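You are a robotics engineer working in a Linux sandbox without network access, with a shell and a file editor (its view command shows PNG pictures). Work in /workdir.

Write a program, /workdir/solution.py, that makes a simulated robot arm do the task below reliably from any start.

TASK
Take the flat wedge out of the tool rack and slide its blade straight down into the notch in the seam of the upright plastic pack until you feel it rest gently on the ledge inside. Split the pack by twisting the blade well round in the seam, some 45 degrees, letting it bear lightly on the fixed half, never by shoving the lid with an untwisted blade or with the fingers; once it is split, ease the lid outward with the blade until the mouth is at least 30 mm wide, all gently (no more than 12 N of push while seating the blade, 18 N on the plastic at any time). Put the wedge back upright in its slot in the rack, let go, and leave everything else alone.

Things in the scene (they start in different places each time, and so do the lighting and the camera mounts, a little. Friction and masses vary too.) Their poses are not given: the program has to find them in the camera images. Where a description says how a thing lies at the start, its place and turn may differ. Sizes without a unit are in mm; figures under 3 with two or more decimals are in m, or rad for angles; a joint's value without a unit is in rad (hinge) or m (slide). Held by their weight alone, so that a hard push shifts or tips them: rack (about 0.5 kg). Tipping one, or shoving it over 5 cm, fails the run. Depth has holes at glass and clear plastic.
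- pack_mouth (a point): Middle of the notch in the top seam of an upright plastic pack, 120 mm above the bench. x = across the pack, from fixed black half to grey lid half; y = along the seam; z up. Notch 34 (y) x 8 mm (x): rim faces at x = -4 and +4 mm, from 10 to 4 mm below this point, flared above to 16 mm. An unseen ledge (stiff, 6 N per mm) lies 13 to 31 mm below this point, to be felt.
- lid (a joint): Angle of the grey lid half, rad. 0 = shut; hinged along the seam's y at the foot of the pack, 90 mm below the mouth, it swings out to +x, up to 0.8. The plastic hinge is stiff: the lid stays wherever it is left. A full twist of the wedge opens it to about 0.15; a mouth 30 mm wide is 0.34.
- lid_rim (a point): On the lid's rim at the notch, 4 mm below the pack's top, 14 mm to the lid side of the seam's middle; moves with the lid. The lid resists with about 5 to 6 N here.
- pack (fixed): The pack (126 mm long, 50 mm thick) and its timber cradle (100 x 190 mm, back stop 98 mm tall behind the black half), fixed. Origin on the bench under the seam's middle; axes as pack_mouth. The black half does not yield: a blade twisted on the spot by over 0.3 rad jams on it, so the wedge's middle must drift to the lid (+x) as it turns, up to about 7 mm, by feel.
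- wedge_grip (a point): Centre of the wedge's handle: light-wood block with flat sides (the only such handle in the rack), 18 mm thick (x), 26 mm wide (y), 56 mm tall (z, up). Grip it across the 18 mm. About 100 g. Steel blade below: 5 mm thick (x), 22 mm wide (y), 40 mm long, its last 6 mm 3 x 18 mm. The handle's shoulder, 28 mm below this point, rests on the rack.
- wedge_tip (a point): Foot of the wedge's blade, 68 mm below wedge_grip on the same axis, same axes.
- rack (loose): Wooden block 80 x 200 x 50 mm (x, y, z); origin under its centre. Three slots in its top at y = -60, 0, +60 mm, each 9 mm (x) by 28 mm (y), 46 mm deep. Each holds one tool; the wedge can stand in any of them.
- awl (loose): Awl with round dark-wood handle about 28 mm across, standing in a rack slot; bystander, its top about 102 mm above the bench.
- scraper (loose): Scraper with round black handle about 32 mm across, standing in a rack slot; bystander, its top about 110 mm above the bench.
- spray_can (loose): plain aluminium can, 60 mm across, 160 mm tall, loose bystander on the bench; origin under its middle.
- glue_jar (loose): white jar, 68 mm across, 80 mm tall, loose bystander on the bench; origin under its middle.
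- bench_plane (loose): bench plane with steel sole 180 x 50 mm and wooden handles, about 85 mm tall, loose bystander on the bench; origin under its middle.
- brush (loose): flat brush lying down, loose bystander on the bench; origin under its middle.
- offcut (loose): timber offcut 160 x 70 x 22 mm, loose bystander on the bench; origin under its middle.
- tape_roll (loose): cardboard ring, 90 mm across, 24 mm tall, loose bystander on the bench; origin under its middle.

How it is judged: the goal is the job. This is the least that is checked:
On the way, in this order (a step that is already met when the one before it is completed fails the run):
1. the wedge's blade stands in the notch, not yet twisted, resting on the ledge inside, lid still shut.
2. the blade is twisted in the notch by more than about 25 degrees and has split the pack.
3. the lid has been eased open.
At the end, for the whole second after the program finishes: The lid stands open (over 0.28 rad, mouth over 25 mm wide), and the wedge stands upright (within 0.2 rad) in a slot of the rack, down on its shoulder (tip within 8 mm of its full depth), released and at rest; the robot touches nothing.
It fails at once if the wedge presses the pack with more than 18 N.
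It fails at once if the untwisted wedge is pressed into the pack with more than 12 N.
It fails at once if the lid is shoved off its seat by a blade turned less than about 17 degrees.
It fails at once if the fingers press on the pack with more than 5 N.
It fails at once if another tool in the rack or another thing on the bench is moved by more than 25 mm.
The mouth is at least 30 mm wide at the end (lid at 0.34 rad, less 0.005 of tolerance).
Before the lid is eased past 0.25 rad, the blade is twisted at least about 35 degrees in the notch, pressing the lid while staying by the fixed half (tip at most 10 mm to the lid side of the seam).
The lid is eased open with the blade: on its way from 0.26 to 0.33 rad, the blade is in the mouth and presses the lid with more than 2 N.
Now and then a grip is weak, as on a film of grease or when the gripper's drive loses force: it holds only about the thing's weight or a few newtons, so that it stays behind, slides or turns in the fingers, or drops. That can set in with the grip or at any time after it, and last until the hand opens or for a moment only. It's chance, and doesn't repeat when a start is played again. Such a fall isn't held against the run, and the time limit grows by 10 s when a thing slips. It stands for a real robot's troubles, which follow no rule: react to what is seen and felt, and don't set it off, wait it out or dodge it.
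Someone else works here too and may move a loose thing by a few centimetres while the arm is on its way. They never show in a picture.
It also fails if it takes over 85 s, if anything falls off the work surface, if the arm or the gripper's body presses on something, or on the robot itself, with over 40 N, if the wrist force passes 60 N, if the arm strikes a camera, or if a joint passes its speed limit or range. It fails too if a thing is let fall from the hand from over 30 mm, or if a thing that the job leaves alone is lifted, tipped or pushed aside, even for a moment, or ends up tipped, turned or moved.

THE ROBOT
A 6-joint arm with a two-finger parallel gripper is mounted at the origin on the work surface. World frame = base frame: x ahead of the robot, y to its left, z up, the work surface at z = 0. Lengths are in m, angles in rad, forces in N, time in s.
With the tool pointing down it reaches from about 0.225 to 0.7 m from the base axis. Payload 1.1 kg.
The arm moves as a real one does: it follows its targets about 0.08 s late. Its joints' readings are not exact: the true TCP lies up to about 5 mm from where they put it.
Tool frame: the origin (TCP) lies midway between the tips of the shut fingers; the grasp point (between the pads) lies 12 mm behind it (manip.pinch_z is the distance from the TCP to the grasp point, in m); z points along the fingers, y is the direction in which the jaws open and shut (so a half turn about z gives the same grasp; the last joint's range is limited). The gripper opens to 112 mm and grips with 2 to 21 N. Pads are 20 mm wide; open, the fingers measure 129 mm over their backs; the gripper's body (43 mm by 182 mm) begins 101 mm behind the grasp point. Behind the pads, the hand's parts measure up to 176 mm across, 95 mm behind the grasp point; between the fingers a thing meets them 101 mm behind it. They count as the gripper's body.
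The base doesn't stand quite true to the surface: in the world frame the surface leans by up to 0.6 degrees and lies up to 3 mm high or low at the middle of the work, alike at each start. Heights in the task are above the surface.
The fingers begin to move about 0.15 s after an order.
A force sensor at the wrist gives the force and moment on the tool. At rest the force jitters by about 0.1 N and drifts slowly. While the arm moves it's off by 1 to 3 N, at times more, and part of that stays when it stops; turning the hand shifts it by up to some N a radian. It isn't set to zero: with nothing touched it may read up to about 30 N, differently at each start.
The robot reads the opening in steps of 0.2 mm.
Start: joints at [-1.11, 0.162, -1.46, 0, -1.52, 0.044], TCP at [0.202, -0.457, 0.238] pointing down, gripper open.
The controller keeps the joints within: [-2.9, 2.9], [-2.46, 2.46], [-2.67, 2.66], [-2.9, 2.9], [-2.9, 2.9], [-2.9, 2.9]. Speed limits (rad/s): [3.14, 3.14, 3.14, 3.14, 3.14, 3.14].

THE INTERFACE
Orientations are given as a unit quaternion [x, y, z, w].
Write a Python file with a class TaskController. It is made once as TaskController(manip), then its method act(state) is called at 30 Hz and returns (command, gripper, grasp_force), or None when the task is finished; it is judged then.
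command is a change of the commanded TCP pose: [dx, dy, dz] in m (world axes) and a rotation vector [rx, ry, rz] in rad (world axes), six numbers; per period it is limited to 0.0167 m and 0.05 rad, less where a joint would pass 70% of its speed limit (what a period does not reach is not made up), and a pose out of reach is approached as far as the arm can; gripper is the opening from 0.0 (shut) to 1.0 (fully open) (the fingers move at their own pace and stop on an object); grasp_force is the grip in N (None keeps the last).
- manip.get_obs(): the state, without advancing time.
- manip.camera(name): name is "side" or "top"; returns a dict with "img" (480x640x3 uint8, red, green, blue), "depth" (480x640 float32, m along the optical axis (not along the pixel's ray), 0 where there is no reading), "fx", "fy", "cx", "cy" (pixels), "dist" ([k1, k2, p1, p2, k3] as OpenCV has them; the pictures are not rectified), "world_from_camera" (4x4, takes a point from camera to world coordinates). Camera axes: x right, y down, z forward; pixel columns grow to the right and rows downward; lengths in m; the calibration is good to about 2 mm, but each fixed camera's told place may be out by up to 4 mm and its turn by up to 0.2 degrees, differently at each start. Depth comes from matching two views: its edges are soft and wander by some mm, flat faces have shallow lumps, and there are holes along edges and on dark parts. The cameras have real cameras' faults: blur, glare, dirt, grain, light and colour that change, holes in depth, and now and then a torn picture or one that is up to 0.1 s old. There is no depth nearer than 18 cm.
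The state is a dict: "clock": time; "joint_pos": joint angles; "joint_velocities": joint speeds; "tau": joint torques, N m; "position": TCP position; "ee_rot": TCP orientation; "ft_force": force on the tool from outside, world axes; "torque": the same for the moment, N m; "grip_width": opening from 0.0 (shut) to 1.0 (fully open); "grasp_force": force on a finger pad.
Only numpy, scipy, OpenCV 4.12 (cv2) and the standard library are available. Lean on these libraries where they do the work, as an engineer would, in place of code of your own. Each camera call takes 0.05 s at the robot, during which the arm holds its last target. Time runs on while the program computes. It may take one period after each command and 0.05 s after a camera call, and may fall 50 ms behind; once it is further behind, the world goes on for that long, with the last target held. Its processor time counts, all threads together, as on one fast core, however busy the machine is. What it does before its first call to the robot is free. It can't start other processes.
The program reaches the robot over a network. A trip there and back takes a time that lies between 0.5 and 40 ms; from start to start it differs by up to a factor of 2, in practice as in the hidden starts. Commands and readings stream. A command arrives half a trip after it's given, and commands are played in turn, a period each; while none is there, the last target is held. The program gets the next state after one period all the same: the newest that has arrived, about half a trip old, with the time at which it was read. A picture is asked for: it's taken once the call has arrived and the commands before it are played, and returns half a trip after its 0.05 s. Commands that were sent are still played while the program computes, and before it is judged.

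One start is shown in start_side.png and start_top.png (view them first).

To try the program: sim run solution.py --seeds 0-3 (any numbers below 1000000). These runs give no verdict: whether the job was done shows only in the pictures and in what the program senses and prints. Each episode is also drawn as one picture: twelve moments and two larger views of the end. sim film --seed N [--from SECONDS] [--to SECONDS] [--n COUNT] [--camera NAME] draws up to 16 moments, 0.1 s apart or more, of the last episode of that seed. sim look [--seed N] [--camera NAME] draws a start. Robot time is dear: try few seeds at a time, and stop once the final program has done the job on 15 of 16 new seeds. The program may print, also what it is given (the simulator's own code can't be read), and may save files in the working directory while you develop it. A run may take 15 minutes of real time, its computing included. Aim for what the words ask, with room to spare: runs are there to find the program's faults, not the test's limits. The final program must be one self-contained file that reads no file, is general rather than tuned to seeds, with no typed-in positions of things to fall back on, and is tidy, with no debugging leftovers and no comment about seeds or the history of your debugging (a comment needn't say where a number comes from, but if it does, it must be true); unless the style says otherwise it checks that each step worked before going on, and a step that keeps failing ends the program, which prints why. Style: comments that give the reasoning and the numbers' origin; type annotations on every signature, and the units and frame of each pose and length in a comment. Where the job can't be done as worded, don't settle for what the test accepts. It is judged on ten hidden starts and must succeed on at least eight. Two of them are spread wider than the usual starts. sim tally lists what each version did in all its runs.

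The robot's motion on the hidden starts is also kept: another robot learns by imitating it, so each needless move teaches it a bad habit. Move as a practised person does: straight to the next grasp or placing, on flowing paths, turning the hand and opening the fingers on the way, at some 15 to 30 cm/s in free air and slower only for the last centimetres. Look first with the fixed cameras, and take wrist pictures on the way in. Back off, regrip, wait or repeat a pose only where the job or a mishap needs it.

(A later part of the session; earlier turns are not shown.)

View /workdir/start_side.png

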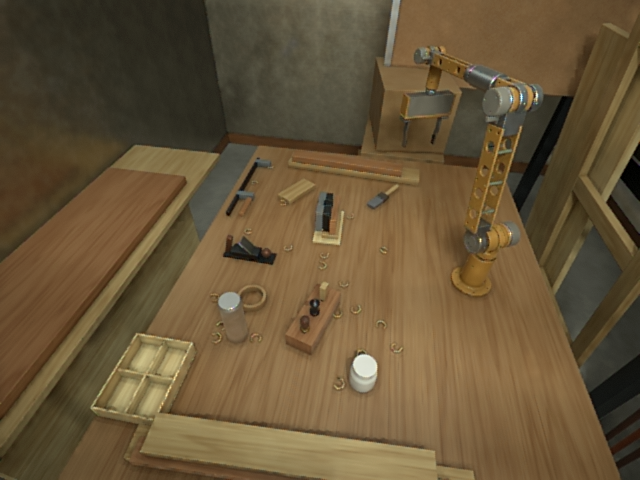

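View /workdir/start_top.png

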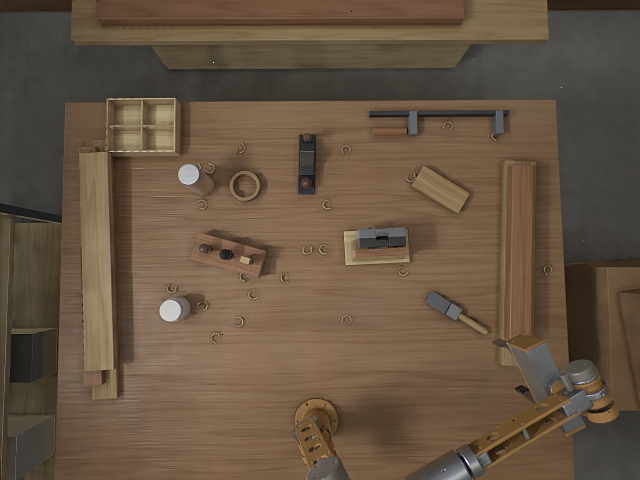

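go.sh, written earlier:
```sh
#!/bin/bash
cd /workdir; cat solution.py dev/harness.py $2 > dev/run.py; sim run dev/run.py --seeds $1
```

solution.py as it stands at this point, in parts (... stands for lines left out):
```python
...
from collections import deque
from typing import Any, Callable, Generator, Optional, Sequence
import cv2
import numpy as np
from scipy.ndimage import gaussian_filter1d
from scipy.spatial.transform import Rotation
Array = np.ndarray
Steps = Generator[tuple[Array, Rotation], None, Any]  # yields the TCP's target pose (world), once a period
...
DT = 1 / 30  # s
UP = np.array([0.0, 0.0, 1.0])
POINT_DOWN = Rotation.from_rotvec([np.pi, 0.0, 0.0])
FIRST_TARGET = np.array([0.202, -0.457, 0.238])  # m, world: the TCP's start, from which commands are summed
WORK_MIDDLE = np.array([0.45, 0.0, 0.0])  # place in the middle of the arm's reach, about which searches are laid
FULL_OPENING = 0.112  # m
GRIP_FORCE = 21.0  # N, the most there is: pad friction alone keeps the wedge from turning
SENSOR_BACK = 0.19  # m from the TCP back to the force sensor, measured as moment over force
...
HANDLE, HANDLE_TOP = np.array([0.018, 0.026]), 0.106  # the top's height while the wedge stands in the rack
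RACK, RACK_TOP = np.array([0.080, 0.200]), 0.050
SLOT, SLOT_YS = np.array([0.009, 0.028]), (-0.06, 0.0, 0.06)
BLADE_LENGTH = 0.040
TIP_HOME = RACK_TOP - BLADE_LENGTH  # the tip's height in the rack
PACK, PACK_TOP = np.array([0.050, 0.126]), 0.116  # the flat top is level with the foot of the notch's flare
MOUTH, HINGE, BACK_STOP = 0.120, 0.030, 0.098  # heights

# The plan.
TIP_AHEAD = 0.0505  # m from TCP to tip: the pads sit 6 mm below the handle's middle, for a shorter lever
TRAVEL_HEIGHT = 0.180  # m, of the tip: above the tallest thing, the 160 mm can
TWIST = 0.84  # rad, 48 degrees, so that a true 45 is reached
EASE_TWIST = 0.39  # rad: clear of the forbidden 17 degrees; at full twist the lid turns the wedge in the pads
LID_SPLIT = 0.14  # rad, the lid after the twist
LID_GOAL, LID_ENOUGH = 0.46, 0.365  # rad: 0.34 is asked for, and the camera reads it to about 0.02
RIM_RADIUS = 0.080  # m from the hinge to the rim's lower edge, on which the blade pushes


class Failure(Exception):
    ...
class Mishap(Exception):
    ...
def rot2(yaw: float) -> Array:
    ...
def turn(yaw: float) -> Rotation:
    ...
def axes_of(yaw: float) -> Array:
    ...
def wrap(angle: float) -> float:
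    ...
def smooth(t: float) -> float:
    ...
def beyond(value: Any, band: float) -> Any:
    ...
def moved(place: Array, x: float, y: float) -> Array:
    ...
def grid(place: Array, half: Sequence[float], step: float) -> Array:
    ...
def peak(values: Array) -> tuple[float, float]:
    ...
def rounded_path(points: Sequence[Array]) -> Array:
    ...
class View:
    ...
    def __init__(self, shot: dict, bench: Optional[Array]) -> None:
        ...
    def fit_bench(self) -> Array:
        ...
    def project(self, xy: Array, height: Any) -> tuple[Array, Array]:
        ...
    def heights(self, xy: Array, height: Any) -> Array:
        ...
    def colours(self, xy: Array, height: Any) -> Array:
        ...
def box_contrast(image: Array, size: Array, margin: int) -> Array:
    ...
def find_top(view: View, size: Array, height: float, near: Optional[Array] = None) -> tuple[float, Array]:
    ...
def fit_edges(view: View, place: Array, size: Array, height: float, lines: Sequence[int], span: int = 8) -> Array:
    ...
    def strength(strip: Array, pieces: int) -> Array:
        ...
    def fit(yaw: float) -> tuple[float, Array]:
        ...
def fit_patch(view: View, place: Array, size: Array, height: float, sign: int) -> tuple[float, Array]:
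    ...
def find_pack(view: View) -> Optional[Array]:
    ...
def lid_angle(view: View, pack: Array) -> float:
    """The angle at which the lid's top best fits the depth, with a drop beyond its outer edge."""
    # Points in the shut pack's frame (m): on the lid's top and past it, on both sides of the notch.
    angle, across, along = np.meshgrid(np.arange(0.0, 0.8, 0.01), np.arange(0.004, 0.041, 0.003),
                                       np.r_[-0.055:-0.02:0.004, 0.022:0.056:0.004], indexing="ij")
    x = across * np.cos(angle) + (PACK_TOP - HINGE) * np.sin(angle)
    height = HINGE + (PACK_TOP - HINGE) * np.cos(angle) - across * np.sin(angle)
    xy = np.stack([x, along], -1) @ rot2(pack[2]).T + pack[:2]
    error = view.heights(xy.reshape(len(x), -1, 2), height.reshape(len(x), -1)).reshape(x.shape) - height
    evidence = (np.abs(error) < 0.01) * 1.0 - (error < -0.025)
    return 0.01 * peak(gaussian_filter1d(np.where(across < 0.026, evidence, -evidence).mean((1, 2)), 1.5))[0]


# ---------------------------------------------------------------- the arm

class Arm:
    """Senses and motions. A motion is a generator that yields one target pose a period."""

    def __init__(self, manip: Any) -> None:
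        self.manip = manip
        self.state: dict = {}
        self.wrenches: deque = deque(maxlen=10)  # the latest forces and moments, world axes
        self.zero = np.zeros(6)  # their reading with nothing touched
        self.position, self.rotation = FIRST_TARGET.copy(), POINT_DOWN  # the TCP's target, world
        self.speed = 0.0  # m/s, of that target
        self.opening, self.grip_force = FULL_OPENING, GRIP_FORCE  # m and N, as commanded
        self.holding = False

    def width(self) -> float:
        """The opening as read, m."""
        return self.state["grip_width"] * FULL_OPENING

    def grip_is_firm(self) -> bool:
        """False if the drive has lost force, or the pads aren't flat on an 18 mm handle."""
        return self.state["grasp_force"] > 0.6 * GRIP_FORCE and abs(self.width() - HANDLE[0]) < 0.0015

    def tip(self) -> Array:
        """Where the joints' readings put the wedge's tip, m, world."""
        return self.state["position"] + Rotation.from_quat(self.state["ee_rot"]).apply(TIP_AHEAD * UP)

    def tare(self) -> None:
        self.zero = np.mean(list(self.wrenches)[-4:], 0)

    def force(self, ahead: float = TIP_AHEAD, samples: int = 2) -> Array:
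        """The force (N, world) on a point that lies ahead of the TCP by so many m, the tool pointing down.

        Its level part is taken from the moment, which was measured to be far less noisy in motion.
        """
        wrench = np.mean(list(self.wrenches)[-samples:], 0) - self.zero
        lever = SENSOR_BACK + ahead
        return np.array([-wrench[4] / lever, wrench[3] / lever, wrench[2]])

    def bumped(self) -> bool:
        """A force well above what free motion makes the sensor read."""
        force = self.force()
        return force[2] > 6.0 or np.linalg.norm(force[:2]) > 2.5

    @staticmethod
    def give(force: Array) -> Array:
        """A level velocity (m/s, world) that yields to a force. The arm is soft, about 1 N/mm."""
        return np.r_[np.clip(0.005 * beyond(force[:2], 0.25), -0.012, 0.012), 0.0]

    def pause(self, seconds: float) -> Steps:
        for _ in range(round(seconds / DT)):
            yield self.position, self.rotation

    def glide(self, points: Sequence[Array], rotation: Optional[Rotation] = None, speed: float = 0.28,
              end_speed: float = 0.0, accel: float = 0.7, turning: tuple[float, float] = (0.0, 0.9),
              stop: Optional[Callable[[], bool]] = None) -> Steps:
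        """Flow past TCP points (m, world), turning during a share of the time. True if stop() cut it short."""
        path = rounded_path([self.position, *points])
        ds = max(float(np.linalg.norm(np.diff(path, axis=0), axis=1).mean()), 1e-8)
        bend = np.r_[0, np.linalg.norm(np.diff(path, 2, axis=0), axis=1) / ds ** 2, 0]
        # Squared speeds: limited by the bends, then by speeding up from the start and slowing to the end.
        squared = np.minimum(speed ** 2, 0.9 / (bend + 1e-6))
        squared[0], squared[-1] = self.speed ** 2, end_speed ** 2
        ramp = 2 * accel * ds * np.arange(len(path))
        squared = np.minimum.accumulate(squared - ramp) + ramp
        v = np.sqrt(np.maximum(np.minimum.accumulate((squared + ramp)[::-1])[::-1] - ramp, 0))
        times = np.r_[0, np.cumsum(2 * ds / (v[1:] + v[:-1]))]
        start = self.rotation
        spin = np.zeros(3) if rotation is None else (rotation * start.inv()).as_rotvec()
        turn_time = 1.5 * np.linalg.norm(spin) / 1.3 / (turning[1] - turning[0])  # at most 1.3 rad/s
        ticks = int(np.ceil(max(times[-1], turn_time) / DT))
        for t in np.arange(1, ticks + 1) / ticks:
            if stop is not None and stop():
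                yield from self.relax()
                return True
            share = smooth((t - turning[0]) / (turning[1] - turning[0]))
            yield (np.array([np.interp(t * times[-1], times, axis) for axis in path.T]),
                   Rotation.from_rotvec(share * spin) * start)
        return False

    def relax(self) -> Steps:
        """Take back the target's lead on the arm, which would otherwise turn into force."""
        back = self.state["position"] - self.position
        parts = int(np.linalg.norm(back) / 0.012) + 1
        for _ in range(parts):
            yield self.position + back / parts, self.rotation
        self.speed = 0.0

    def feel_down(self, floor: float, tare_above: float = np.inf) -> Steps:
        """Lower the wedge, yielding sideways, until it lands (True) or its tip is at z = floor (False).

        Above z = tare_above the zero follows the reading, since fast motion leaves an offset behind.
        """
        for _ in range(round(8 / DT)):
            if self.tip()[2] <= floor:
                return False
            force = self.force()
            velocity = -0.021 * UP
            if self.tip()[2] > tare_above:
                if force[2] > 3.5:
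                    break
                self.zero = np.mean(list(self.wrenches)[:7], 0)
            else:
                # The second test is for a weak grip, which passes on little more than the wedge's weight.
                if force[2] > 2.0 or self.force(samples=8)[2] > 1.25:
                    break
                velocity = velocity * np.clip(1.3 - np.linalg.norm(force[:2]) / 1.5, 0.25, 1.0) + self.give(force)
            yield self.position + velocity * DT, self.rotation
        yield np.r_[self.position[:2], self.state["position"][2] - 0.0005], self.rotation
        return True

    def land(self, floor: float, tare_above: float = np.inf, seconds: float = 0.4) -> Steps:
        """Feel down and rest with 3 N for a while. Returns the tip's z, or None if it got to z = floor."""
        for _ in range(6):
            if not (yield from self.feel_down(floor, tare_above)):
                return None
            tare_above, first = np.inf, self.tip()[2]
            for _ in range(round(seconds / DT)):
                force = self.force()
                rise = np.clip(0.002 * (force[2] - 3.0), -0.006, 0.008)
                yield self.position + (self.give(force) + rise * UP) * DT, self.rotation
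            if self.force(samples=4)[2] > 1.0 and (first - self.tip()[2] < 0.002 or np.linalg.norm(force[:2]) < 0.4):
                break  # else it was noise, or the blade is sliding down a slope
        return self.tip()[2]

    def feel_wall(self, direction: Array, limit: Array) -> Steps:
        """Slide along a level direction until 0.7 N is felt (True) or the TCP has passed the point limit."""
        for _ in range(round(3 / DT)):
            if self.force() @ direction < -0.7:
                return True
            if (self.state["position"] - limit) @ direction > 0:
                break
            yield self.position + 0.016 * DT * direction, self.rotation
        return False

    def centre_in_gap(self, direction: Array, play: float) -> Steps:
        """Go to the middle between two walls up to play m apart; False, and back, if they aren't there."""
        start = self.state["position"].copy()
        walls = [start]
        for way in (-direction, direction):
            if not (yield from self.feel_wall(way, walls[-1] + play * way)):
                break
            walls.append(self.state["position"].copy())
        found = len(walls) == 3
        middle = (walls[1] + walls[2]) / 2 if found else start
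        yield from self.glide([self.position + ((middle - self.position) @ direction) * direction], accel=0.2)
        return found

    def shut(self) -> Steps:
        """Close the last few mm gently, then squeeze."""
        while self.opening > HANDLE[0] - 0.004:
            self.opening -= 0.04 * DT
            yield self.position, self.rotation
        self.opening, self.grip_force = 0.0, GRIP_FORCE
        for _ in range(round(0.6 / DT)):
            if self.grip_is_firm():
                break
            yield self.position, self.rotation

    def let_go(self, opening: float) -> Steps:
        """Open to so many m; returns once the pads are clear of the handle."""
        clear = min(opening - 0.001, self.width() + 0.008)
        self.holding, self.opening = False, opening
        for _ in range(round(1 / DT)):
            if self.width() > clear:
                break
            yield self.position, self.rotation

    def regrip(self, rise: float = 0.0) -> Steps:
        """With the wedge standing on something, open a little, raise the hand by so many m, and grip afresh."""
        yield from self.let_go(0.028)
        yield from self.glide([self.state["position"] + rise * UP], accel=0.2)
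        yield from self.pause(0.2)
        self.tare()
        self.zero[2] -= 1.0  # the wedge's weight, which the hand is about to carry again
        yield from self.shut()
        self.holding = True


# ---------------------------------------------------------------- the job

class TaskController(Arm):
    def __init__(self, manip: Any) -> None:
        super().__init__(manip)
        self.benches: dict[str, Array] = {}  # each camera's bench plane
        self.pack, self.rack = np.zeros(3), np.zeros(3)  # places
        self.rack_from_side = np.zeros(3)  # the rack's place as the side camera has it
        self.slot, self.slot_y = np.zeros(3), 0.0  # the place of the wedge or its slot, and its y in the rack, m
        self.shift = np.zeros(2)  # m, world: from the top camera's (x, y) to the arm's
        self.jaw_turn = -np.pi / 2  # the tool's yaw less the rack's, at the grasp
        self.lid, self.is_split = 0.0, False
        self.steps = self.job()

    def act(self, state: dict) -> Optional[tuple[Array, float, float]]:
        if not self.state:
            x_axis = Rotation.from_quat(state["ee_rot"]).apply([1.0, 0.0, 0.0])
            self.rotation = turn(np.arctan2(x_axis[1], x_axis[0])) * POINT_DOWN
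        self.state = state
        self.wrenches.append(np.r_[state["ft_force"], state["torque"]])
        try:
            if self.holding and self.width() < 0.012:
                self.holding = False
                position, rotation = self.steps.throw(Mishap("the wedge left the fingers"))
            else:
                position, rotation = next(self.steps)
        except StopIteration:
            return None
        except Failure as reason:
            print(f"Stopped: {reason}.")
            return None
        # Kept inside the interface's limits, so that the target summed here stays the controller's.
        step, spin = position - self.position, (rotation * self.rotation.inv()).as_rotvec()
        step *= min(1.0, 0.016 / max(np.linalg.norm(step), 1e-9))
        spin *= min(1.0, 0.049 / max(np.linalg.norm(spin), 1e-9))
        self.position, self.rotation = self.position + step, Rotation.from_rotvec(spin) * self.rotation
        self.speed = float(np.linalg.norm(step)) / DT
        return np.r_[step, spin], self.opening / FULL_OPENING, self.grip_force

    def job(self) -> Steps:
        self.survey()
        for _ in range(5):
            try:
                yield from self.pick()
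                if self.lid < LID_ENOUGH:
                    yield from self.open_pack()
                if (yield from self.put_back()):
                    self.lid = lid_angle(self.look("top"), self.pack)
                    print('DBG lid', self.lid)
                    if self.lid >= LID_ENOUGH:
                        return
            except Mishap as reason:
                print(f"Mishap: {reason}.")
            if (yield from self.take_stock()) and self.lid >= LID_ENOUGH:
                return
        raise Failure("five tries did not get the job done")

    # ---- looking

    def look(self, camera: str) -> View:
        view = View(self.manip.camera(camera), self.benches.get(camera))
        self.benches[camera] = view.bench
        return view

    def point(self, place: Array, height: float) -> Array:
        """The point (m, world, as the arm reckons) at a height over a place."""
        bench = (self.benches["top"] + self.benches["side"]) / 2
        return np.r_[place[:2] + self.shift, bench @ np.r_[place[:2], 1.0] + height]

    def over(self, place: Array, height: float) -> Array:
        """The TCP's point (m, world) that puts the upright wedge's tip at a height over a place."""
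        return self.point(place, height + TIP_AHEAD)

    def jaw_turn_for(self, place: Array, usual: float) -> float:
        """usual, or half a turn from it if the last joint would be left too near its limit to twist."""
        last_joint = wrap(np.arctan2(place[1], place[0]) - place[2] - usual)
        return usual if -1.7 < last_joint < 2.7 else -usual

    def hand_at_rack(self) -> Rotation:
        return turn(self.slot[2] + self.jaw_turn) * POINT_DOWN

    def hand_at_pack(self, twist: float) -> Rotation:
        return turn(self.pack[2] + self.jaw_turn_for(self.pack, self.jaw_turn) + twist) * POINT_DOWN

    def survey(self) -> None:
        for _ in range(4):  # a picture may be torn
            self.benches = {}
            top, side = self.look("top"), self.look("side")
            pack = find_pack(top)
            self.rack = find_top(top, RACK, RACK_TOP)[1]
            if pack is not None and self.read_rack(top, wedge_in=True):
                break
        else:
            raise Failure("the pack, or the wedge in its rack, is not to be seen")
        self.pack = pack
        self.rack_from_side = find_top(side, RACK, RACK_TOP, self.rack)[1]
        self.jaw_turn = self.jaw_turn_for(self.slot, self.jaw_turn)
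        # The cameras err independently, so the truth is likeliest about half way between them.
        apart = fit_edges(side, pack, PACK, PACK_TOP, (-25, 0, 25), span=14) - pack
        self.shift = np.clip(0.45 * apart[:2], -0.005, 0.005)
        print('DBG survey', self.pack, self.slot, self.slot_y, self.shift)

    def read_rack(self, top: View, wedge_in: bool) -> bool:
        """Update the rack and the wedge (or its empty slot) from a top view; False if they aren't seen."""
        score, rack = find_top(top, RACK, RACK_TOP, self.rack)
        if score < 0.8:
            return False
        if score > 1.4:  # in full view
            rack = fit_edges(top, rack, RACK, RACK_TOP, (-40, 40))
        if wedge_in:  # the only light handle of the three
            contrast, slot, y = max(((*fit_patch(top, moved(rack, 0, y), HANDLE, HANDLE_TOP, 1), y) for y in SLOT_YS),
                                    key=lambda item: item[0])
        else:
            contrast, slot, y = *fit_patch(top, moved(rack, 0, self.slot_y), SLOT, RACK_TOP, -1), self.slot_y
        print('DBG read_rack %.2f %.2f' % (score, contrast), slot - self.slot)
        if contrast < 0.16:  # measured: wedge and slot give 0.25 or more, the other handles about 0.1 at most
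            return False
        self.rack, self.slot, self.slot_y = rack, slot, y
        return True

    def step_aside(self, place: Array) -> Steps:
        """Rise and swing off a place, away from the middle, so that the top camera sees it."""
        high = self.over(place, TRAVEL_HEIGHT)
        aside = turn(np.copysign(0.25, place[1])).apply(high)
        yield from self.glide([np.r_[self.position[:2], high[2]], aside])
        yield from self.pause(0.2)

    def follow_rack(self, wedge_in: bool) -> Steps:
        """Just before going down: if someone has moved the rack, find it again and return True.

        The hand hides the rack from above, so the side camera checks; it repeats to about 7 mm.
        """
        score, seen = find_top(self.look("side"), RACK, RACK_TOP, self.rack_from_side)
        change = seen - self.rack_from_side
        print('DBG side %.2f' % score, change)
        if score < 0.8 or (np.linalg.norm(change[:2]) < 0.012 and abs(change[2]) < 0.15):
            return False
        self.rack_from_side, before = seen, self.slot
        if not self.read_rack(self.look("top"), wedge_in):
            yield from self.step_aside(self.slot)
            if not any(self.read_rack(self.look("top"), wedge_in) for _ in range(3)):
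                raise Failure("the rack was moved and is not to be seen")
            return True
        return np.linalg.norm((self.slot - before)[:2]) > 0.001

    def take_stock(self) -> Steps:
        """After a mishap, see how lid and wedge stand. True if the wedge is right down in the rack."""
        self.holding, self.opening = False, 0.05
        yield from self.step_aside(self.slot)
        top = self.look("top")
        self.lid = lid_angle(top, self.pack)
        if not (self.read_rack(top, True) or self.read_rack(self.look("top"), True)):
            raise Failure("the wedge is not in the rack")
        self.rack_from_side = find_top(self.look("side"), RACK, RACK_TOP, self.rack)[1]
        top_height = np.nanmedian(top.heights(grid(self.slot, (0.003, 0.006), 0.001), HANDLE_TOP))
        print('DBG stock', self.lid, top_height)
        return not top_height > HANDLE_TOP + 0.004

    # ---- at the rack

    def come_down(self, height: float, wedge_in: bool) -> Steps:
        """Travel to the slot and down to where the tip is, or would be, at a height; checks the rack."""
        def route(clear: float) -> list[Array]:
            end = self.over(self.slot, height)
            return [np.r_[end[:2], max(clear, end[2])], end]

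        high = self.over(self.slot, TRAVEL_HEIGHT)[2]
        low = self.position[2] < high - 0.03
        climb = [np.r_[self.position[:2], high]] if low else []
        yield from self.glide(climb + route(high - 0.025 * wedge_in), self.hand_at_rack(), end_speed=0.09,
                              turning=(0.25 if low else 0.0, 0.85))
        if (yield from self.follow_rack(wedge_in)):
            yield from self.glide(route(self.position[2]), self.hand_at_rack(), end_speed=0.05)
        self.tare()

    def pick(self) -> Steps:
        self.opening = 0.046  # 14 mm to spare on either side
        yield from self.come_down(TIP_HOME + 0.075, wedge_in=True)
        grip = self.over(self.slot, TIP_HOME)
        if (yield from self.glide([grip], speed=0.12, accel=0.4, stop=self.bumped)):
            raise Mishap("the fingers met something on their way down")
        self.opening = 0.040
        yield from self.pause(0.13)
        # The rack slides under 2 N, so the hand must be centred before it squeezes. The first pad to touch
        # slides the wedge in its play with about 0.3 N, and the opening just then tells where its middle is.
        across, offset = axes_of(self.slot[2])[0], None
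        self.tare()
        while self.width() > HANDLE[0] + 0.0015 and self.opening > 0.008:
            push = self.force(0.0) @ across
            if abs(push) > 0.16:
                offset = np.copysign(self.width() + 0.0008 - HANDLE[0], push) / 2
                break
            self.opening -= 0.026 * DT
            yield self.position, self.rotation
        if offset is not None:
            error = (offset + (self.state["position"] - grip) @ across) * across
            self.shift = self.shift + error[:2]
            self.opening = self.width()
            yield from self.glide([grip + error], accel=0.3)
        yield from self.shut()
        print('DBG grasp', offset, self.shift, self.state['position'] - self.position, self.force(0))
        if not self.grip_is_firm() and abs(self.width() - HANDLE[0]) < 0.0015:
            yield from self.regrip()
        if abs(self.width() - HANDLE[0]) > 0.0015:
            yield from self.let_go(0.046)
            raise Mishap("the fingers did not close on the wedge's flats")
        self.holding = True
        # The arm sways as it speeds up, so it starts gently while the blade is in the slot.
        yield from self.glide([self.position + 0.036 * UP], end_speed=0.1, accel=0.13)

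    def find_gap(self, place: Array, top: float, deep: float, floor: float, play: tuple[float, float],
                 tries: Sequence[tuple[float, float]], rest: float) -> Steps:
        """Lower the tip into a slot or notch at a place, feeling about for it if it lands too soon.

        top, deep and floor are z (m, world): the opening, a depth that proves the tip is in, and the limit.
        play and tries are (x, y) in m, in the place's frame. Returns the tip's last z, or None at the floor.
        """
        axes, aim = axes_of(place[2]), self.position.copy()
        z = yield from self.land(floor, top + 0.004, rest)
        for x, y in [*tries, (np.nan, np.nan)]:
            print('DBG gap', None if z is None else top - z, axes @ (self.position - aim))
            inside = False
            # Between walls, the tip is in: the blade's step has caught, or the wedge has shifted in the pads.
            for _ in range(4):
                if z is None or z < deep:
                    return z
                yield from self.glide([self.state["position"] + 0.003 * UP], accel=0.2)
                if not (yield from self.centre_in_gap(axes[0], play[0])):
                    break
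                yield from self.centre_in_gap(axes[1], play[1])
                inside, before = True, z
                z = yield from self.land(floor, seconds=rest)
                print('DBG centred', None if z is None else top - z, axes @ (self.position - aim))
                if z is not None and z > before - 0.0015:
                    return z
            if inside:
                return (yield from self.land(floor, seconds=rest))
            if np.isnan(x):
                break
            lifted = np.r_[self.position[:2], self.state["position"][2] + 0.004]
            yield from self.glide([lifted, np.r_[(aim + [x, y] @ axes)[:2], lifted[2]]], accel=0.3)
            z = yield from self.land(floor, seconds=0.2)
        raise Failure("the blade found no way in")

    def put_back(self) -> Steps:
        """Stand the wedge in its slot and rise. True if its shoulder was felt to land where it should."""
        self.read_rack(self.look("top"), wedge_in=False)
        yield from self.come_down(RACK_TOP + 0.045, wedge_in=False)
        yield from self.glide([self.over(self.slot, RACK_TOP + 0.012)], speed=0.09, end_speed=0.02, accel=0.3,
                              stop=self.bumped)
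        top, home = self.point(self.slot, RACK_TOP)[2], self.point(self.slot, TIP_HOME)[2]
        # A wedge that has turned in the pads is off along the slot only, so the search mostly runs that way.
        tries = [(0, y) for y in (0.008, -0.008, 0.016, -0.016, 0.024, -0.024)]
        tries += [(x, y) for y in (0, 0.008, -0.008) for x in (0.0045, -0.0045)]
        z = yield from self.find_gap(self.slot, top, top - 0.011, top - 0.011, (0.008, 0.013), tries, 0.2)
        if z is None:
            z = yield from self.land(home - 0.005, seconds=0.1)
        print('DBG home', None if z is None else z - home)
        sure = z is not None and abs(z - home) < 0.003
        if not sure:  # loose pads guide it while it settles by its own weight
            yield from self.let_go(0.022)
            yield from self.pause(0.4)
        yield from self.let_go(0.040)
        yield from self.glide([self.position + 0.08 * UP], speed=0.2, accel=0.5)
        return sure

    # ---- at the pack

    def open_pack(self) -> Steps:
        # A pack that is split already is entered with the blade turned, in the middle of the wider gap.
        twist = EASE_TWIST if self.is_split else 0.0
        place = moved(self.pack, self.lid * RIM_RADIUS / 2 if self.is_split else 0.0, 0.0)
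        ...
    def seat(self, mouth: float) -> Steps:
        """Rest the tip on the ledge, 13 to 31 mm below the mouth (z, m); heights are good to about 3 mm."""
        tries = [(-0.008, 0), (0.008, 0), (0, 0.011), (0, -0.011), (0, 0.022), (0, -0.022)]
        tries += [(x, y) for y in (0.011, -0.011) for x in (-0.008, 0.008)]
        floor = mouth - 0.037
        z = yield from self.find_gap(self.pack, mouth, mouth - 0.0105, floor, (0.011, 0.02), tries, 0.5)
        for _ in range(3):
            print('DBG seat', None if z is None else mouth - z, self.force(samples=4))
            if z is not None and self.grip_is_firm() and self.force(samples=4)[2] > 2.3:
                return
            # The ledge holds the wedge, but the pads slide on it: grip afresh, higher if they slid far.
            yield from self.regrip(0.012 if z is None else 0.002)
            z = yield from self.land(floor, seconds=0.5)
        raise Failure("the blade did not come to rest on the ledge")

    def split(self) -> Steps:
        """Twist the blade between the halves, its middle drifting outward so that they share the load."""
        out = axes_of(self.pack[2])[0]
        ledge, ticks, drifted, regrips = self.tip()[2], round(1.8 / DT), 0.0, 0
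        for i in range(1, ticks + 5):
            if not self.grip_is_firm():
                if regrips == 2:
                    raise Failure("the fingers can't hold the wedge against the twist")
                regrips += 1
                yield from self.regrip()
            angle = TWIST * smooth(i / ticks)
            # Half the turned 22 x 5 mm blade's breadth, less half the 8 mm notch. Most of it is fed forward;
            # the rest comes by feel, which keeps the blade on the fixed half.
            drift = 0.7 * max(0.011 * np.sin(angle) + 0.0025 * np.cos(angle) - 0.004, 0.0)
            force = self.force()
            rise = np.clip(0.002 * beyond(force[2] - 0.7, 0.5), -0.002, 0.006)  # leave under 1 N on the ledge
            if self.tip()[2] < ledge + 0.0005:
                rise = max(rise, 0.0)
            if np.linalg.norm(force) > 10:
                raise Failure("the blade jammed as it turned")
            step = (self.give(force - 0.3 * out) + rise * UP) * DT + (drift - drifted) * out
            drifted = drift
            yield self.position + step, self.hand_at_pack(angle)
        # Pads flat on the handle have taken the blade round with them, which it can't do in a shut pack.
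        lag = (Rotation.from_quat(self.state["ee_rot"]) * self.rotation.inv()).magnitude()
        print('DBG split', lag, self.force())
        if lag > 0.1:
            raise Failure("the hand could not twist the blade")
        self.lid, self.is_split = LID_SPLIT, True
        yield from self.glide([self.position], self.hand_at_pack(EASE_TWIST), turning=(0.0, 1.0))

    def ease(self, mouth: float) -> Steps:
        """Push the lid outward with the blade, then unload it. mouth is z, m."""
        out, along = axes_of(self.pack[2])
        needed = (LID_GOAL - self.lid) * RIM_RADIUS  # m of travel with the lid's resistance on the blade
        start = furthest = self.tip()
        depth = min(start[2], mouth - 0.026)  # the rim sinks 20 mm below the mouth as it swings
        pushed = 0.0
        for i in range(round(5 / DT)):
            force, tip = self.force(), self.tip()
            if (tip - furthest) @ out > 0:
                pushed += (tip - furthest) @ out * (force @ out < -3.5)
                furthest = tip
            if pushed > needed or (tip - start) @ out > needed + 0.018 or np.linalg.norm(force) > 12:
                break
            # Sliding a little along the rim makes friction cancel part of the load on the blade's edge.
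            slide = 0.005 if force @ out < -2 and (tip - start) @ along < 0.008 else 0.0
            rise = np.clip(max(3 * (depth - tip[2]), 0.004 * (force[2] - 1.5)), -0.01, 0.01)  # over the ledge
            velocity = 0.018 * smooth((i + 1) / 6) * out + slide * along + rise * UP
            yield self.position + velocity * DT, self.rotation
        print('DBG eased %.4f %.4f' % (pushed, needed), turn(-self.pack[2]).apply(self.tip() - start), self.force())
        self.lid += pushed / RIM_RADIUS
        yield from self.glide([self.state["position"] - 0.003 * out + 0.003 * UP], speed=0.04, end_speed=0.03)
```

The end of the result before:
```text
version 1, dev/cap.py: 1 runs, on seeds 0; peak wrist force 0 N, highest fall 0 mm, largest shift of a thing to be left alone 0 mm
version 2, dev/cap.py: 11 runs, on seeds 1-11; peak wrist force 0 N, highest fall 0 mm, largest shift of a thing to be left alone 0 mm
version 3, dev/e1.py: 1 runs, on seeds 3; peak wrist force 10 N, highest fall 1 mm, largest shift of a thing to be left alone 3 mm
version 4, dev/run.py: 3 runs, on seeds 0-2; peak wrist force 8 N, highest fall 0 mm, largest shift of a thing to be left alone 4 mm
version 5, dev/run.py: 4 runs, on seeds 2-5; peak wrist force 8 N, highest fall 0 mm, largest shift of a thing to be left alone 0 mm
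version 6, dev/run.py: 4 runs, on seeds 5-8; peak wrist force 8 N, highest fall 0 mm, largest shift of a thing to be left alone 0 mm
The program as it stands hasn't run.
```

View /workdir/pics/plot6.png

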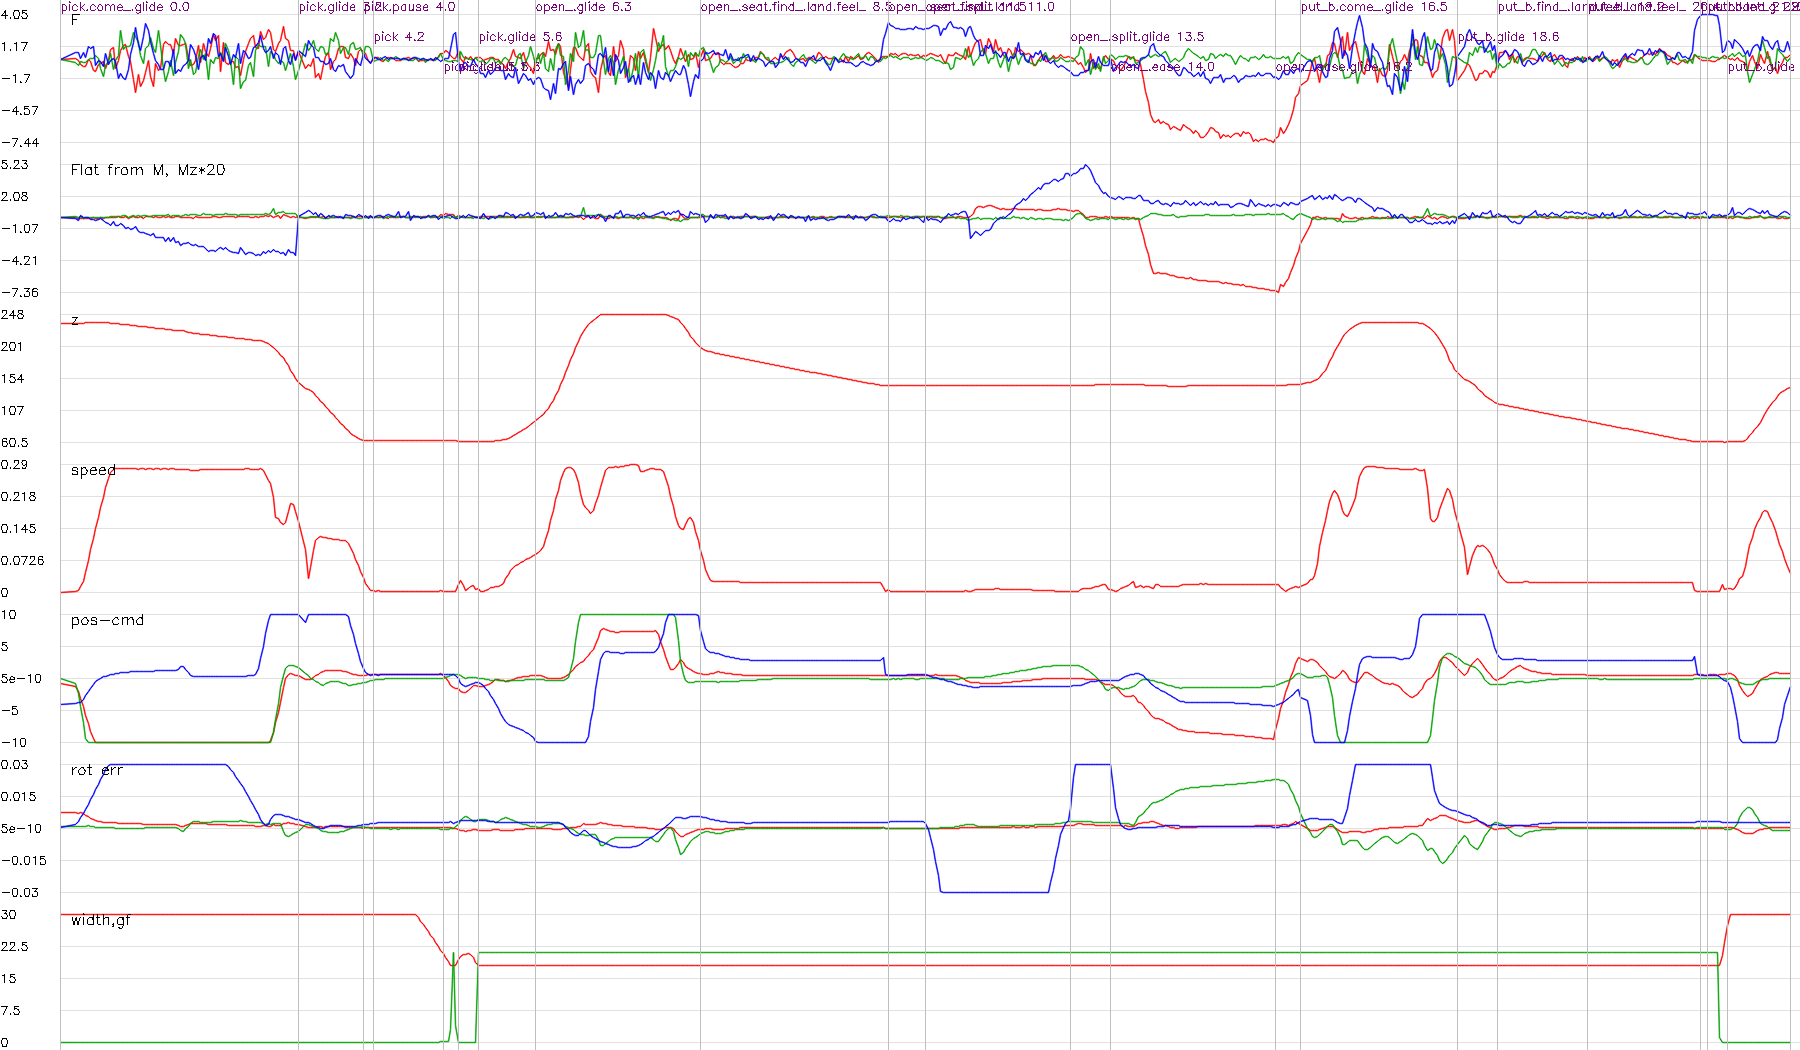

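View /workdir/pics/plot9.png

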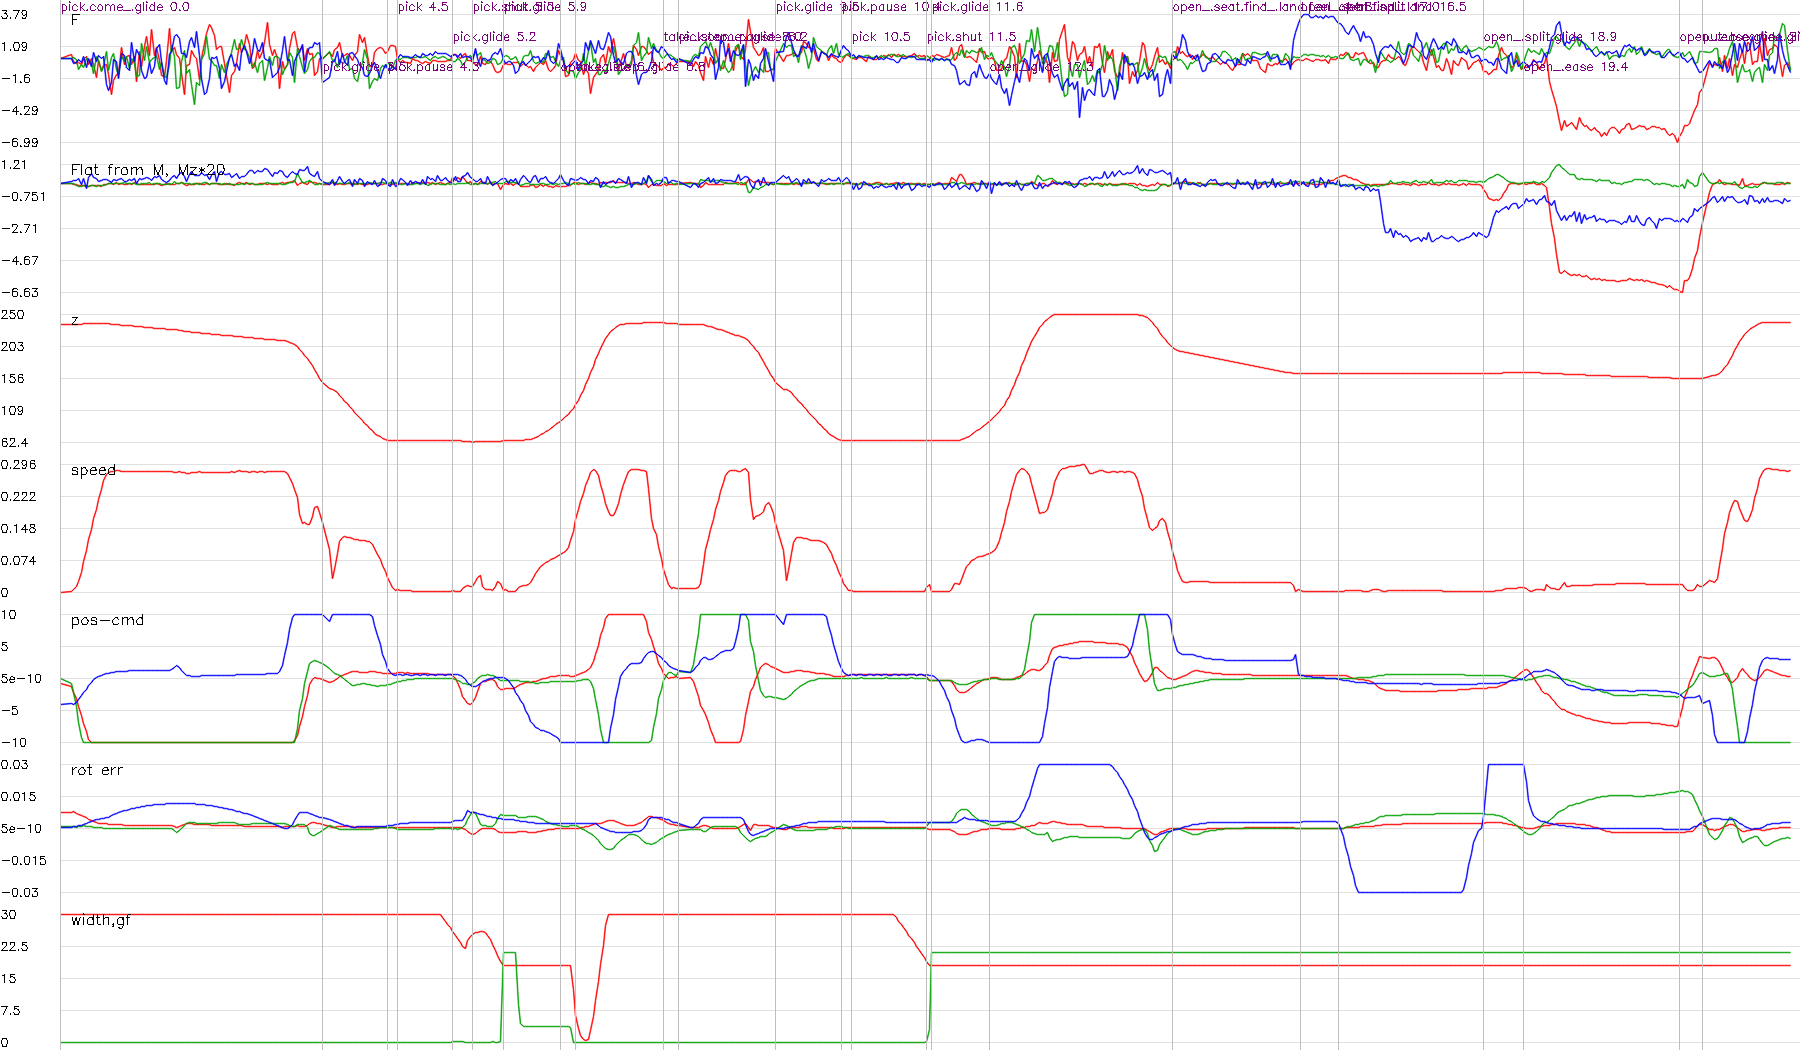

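```bash
cd /workdir; python3 - <<'E'
s=open('solution.py').read()
def rep(a,b):
    global s
    assert s.count(a)==1,a
    s=s.replace(a,b)
rep("TIP_AHEAD = 0.0505  # m from TCP to tip: the pads sit 6 mm below","TIP_AHEAD = 0.0535  # m from TCP to tip: the pads sit 3 mm below")
rep("TWIST = 0.84  # rad, 48 degrees, so that a true 45 is reached","TWIST = 0.87  # rad, 50 degrees, so that a true 45 is passed")
rep("            self.opening = self.width()\n","")
a=s.index("        if not self.grip_is_firm() and abs(self.width()");b=s.index("    # ---- at the pack")
s=s[:a]+'''        grip = self.position
        for _ in range(3):
            if abs(self.width() - HANDLE[0]) > 0.0015:
                yield from self.let_go(0.046)
                raise Mishap("the fingers did not close on the wedge's flats")
            self.holding = True
            # The arm sways as it speeds up, so it starts gently while the blade is in the slot.
            if not (yield from self.glide([grip + 0.036 * UP], end_speed=0.1, accel=0.13,
                                          stop=lambda: not self.grip_is_firm())):
                return
            self.holding = False  # a weak grip: set the wedge down and take it again
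            yield from self.glide([grip], speed=0.05, accel=0.3, stop=self.bumped)
            yield from self.regrip(grip[2] - self.state["position"][2])
        raise Failure("the grip stays too weak to lift the wedge")

    def try_gap(self, place: Array, top: float, floor: float, play: tuple[float, float], rest: float) -> Steps:
        """Lower the tip, where it is, into the slot or notch of a place. True if it went in.

        top and floor are the z (m, world) of the opening and of the lowest the tip may go.
        play is the most room the tip can have, (x, y) in m in the place's frame.
        """
        deep = top - 0.0105  # lower than the tip gets when the blade's step, 6 mm up, lands on the edge
        z = yield from self.land(floor, top + 0.004, rest)
        print('DBG gap', top - z)
        # Landed too soon. If there are walls on both sides the tip is in, and either the step has caught,
        # which centring cures, or the wedge has shifted in the pads.
        for attempt in range(4):
            if z < deep:
                break
            yield from self.glide([self.state["position"] + 0.003 * UP], accel=0.2)
            across, along = axes_of(place[2])
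            if not (yield from self.centre_in_gap(across, play[0])) and attempt == 0:
                return False
            yield from self.centre_in_gap(along, play[1])
            before, z = z, (yield from self.land(floor, seconds=rest))
            print('DBG centred', top - z, axes_of(place[2]) @ (self.position - self.point(place, 0)))
            if z > before - 0.0015:
                break
        return True

    def hop(self, place: Array) -> Steps:
        """After a miss, lift the tip clear and bring it over another place."""
        lifted = np.r_[self.position[:2], self.state["position"][2] + 0.004]
        yield from self.glide([lifted, np.r_[self.point(place, 0.0)[:2], lifted[2]]], accel=0.3)

    def put_back(self) -> Steps:
        """Stand the wedge in its slot and rise. True if its shoulder was felt to land where it should."""
        self.read_rack(self.look("top"), wedge_in=False)
        # A wedge that has turned in the pads is off along the slot only, so the search runs that way first.
        tries = [(0.0, y) for y in (-0.008, 0.008, -0.016, 0.016, -0.024, 0.024)]
        tries += [(x, y) for y in (0.0, -0.008, 0.008) for x in (0.0045, -0.0045)]
        for _ in range(2):
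            yield from self.come_down(RACK_TOP + 0.045, wedge_in=False)
            yield from self.glide([self.over(self.slot, RACK_TOP + 0.012)], speed=0.09, end_speed=0.02, accel=0.3,
                                  stop=self.bumped)
            top = self.point(self.slot, RACK_TOP)[2]
            inside = yield from self.try_gap(self.slot, top, top - 0.011, (0.008, 0.013), 0.2)
            if inside or self.rack_seen_moved() is None:
                break
        while not inside:
            if not tries:
                raise Failure("the blade found no way into the slot")
            yield from self.hop(moved(self.slot, *tries.pop(0)))
            inside = yield from self.try_gap(self.slot, top, top - 0.011, (0.008, 0.013), 0.2)
        home = top - BLADE_LENGTH
        z = yield from self.land(home - 0.005, seconds=0.1, speed=0.03)
        print('DBG home', z - home)
        sure = abs(z - home) < 0.003
        if not sure:  # loose pads guide it while it settles by its own weight
            yield from self.let_go(0.022)
            yield from self.pause(0.4)
        yield from self.let_go(0.040)
        yield from self.glide([self.position + 0.08 * UP], speed=0.2, accel=0.5)
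        return sure

'''+s[b:]
a=s.index("    def follow_rack(");b=s.index("        if not self.read_rack(self.look(\"top\"), wedge_in):")
s=s[:a]+'''    def rack_seen_moved(self) -> Optional[Array]:
        """The rack's new place in the side camera, if someone has moved it.

        The hand hides the rack from above, so the side camera checks; it repeats to about 7 mm.
        """
        score, seen = find_top(self.look("side"), RACK, RACK_TOP, self.rack_from_side)
        change = seen - self.rack_from_side
        print('DBG side %.2f' % score, change)
        return seen if score > 0.8 and (np.linalg.norm(change[:2]) > 0.012 or abs(change[2]) > 0.15) else None

    def follow_rack(self, wedge_in: bool) -> Steps:
        """If the rack has been moved, find it again. True if the hand then has to go over to the slot."""
        seen = self.rack_seen_moved()
        if seen is None:
            return False
        self.rack_from_side, before = seen, self.slot
'''+s[b:]
rep("def feel_down(self, floor: float, tare_above: float = np.inf) -> Steps:","def feel_down(self, floor: float, tare_above: float = np.inf, speed: float = 0.021) -> Steps:")
rep("velocity = -0.021 * UP","velocity = -speed * UP")
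rep('''tare_above: float = np.inf, seconds: float = 0.4) -> Steps:
        """Feel down and rest with 3 N for a while. Returns the tip's z, or None if it got to z = floor."""''','''tare_above: float = np.inf, seconds: float = 0.4, speed: float = 0.021) -> Steps:
        """Feel down and, on landing, rest with 3 N for a while. Returns the tip's z, m."""''')
rep('''self.feel_down(floor, tare_above)):
                return None''','''self.feel_down(floor, tare_above, speed)):
                break''')
a=s.index("        tries = [(-0.008, 0)");b=s.index("    def split(")
s=s[:a]+'''        tries = [(-0.008, 0.0), (0.008, 0.0)] + [(0.0, y) for y in (0.011, -0.011, 0.022, -0.022)]
        tries += [(x, y) for y in (0.011, -0.011) for x in (-0.008, 0.008)]
        floor = mouth - 0.037
        while not (yield from self.try_gap(self.pack, mouth, floor, (0.011, 0.02), 0.5)):
            if not tries:
                raise Failure("the blade found no way into the notch")
            yield from self.hop(moved(self.pack, *tries.pop(0)))
        for _ in range(3):
            print('DBG seat', mouth - self.tip()[2], self.force(samples=4))
            if self.grip_is_firm() and self.force(samples=4)[2] > 2.2:
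                return
            # The ledge holds the wedge, but the pads slide on it: grip afresh, higher if they slid far.
            yield from self.regrip(0.012 if self.tip()[2] < floor + 0.002 else 0.002)
            yield from self.land(floor, seconds=0.5)
        raise Failure("the blade did not come to rest on the ledge")

'''+s[b:]
rep("self.give(force - 0.3 * out)","self.give(force - wanted * out)")
rep("            force = self.force()\n            rise = np.clip(0.002 * beyond","            wanted = 0.3 - smooth((angle - 0.3) / 0.3)  # N on the hand: once split, less on the fixed half\n            force = self.force()\n            rise = np.clip(0.002 * beyond")
rep("""or np.linalg.norm(force) > 12:
                break
""","""or np.linalg.norm(force) > 12:
                break
            if not self.grip_is_firm():  # it can't be set down safely in the open pack, so it is retaken at the rack
                break
""")
rep("        low = self.position[2] < high - 0.03\n","        low = self.position[2] < high - 0.03\n")
open('solution.py','w').write(s)
E
cat > dev/f1.py <<'E'

# faults: rack believed 30 mm off at the start, pack believed 11 mm off, drive weak from mid twist until the hand opens
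_B2=TaskController
class TaskController(_B2):
    _weak=0;_n=0
    def survey(s):
        super().survey()
        d=np.array([.018,.024,.0]);s.rack=s.rack+d;s.slot=s.slot+d;s.rack_from_side=s.rack_from_side+d
        s.pack=moved(s.pack,.011,0)
    def _hook(s,st,r,names):
        if 'split' in names:
            s._n+=1
            if s._n==25:s._weak=1
        if s._weak and r[1]*.112>.021:s._weak=0
        return (r[0],r[1],2.0) if s._weak else r
E
cat > dev/f2.py <<'E'

# fault: drive weak from mid easing until the hand opens
_B2=TaskController
class TaskController(_B2):
    _weak=0;_n=0
    def _hook(s,st,r,names):
        if 'ease' in names:
            s._n+=1
            if s._n==25:s._weak=1
        if s._weak and r[1]*.112>.021:s._weak=0
        return (r[0],r[1],2.0) if s._weak else r
E
dev/go.sh 9-9 dev/f1.py; dev/go.sh 10-10 dev/f2.py
```

```text
seed 9: ran (48.22 s, 0.06 s of it while the program computed)
  peaks (forces smoothed over 0.04 s; joint_speed as a share of its limit): {'wrist_N': 8.82, 'joint_speed': 0.39}
  printed:
    DBG read_rack 1.61 0.29 [0.6236 0.1802 0.2993]
    DBG survey [ 0.5774 -0.1753  0.191 ] [0.6236 0.1802 0.2993] 0.0 [-0.0009  0.0044]
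    DBG side 1.47 [-0.0185 -0.0214  0.    ]
    DBG read_rack 1.17 0.29 [-0.0181 -0.0239  0.    ]
    DBG grasp None [-0.0009  0.0044] [-0.0001 -0.0003  0.0005] [0.0696 0.1    0.1793]
    DBG gap 0.003382001060551587
    DBG gap 0.017577394474549007
    DBG seat 0.017577394474549007 [-0.0604  0.0334  3.0305]
    DBG split 0.005224721374493346 [-1.642  -0.46    1.4721]
    DBG eased 0.0259 0.0256 [ 0.0285  0.0039 -0.0102] [-6.6605 -2.6717 -1.0364]
    DBG read_rack 1.65 0.61 [ 0.0007 -0.0001 -0.0015]
    DBG side 1.52 [0. 0. 0.]
    DBG gap 0.01114444887535386
    DBG home 0.00133661183933078
    DBG lid 0.27866708737525275
    DBG read_rack 1.51 0.31 [-0.0006  0.0029 -0.003 ]
    DBG stock 0.28503165771434275 0.10441899054279924
    DBG side 1.36 [-0.004  -0.0075 -0.12  ]
    DBG grasp None [-0.0009  0.0044] [-0.0005 -0.0003  0.0005] [-0.0517 -0.0324  0.198 ]
    DBG eased 0.0141 0.0140 [ 0.0215  0.0015 -0.0036] [-8.5411 -2.5115 -0.7438]
    DBG read_rack 1.60 0.60 [ 0.0005 -0.003   0.0014]
    DBG side 1.52 [-0.004  -0.0075 -0.12  ]
    DBG gap 0.01116464527928649
    DBG home 0.0005733790613809686
    DBG lid 0.40738559258431783
    log 10 end 46.7
seed 9 drawn, picture: /workdir/pics/film_25_9.png
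1 run
seed 10: ran (61.15 s, 0.05 s of it while the program computed)
  peaks (forces smoothed over 0.04 s; joint_speed as a share of its limit): {'wrist_N': 6.13, 'joint_speed': 0.41}
  printed:
    DBG read_rack 1.62 0.31 [ 0.5363 -0.2359  0.2403]
    DBG survey [ 0.6349  0.121  -0.2473] [ 0.5363 -0.2359  0.2403] 0.0 [0.0018 0.0025]
    DBG side 1.36 [ 0.    0.   -0.06]
    DBG grasp 0.0012903225806451622 [0.0037 0.003 ] [-0.0012 -0.0003  0.0005] [-0.4332 -0.986   2.7615]
    DBG gap 0.015074572848994439
    DBG seat 0.015074572848994439 [-0.0568  0.0747  2.9694]
    DBG split 0.00658310084062376 [-1.5773 -1.0427  0.026 ]
    DBG eased 0.0022 0.0256 [ 0.0082  0.0032 -0.0035] [-3.5948 -0.0685 -0.1496]
    DBG read_rack 1.65 0.80 [-0.0012 -0.0007 -0.0008]
    DBG side 1.46 [0. 0. 0.]
    DBG gap 0.01112130811946864
    DBG home 0.0017776854770736178
    DBG lid 0.15498688877031183
    DBG read_rack 1.58 0.30 [0.0003 0.0023 0.0012]
    DBG stock 0.15772588957438388 0.09743484524302515
    DBG side 1.35 [0. 0. 0.]
    DBG grasp None [0.0037 0.003 ] [ 0.0001 -0.0003  0.0005] [-0.0595 -0.2315  0.1484]
    DBG eased 0.0199 0.0242 [ 0.0428  0.008  -0.0043] [ 0.9592 -0.0153 -0.7751]
    DBG read_rack 1.63 0.80 [-0.0002 -0.0022 -0.0018]
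    DBG side 1.44 [ 0.0007 -0.0029  0.    ]
    DBG gap -0.004240083787467271
    DBG side 1.32 [-0.0022 -0.0036  0.    ]
    DBG gap -0.0032121050562630565
    DBG gap -0.004313056707841205
    DBG gap 0.0003093018487642443
    DBG centred 0.0012925884481838484 [ 0.0017 -0.0187]
    DBG home 0.03868969782520453
    DBG read_rack 1.60 0.24 [ 0.0057 -0.0454  0.0008]
    DBG stock 0.38796810132429566 0.1185644496055609
    DBG side 1.42 [0.0029 0.0007 0.    ]
    DBG grasp 0.004367311827956988 [0.0084 0.0041] [ 0.0001  0.0005 -0.0006] [ 1.2598 -0.2248 -1.5968]
    DBG read_rack 1.01 0.00 [ 0.0036 -0.0113 -0.06  ]
    DBG side 1.48 [0.0022 0.0036 0.    ]
    DBG gap 0.011161889944759529
    DBG home -0.0016589226652634695
    DBG lid 0.3729750442542011
    log 11 end 59.6
seed 10 drawn, picture: /workdir/pics/film_26_10.png
1 run
```

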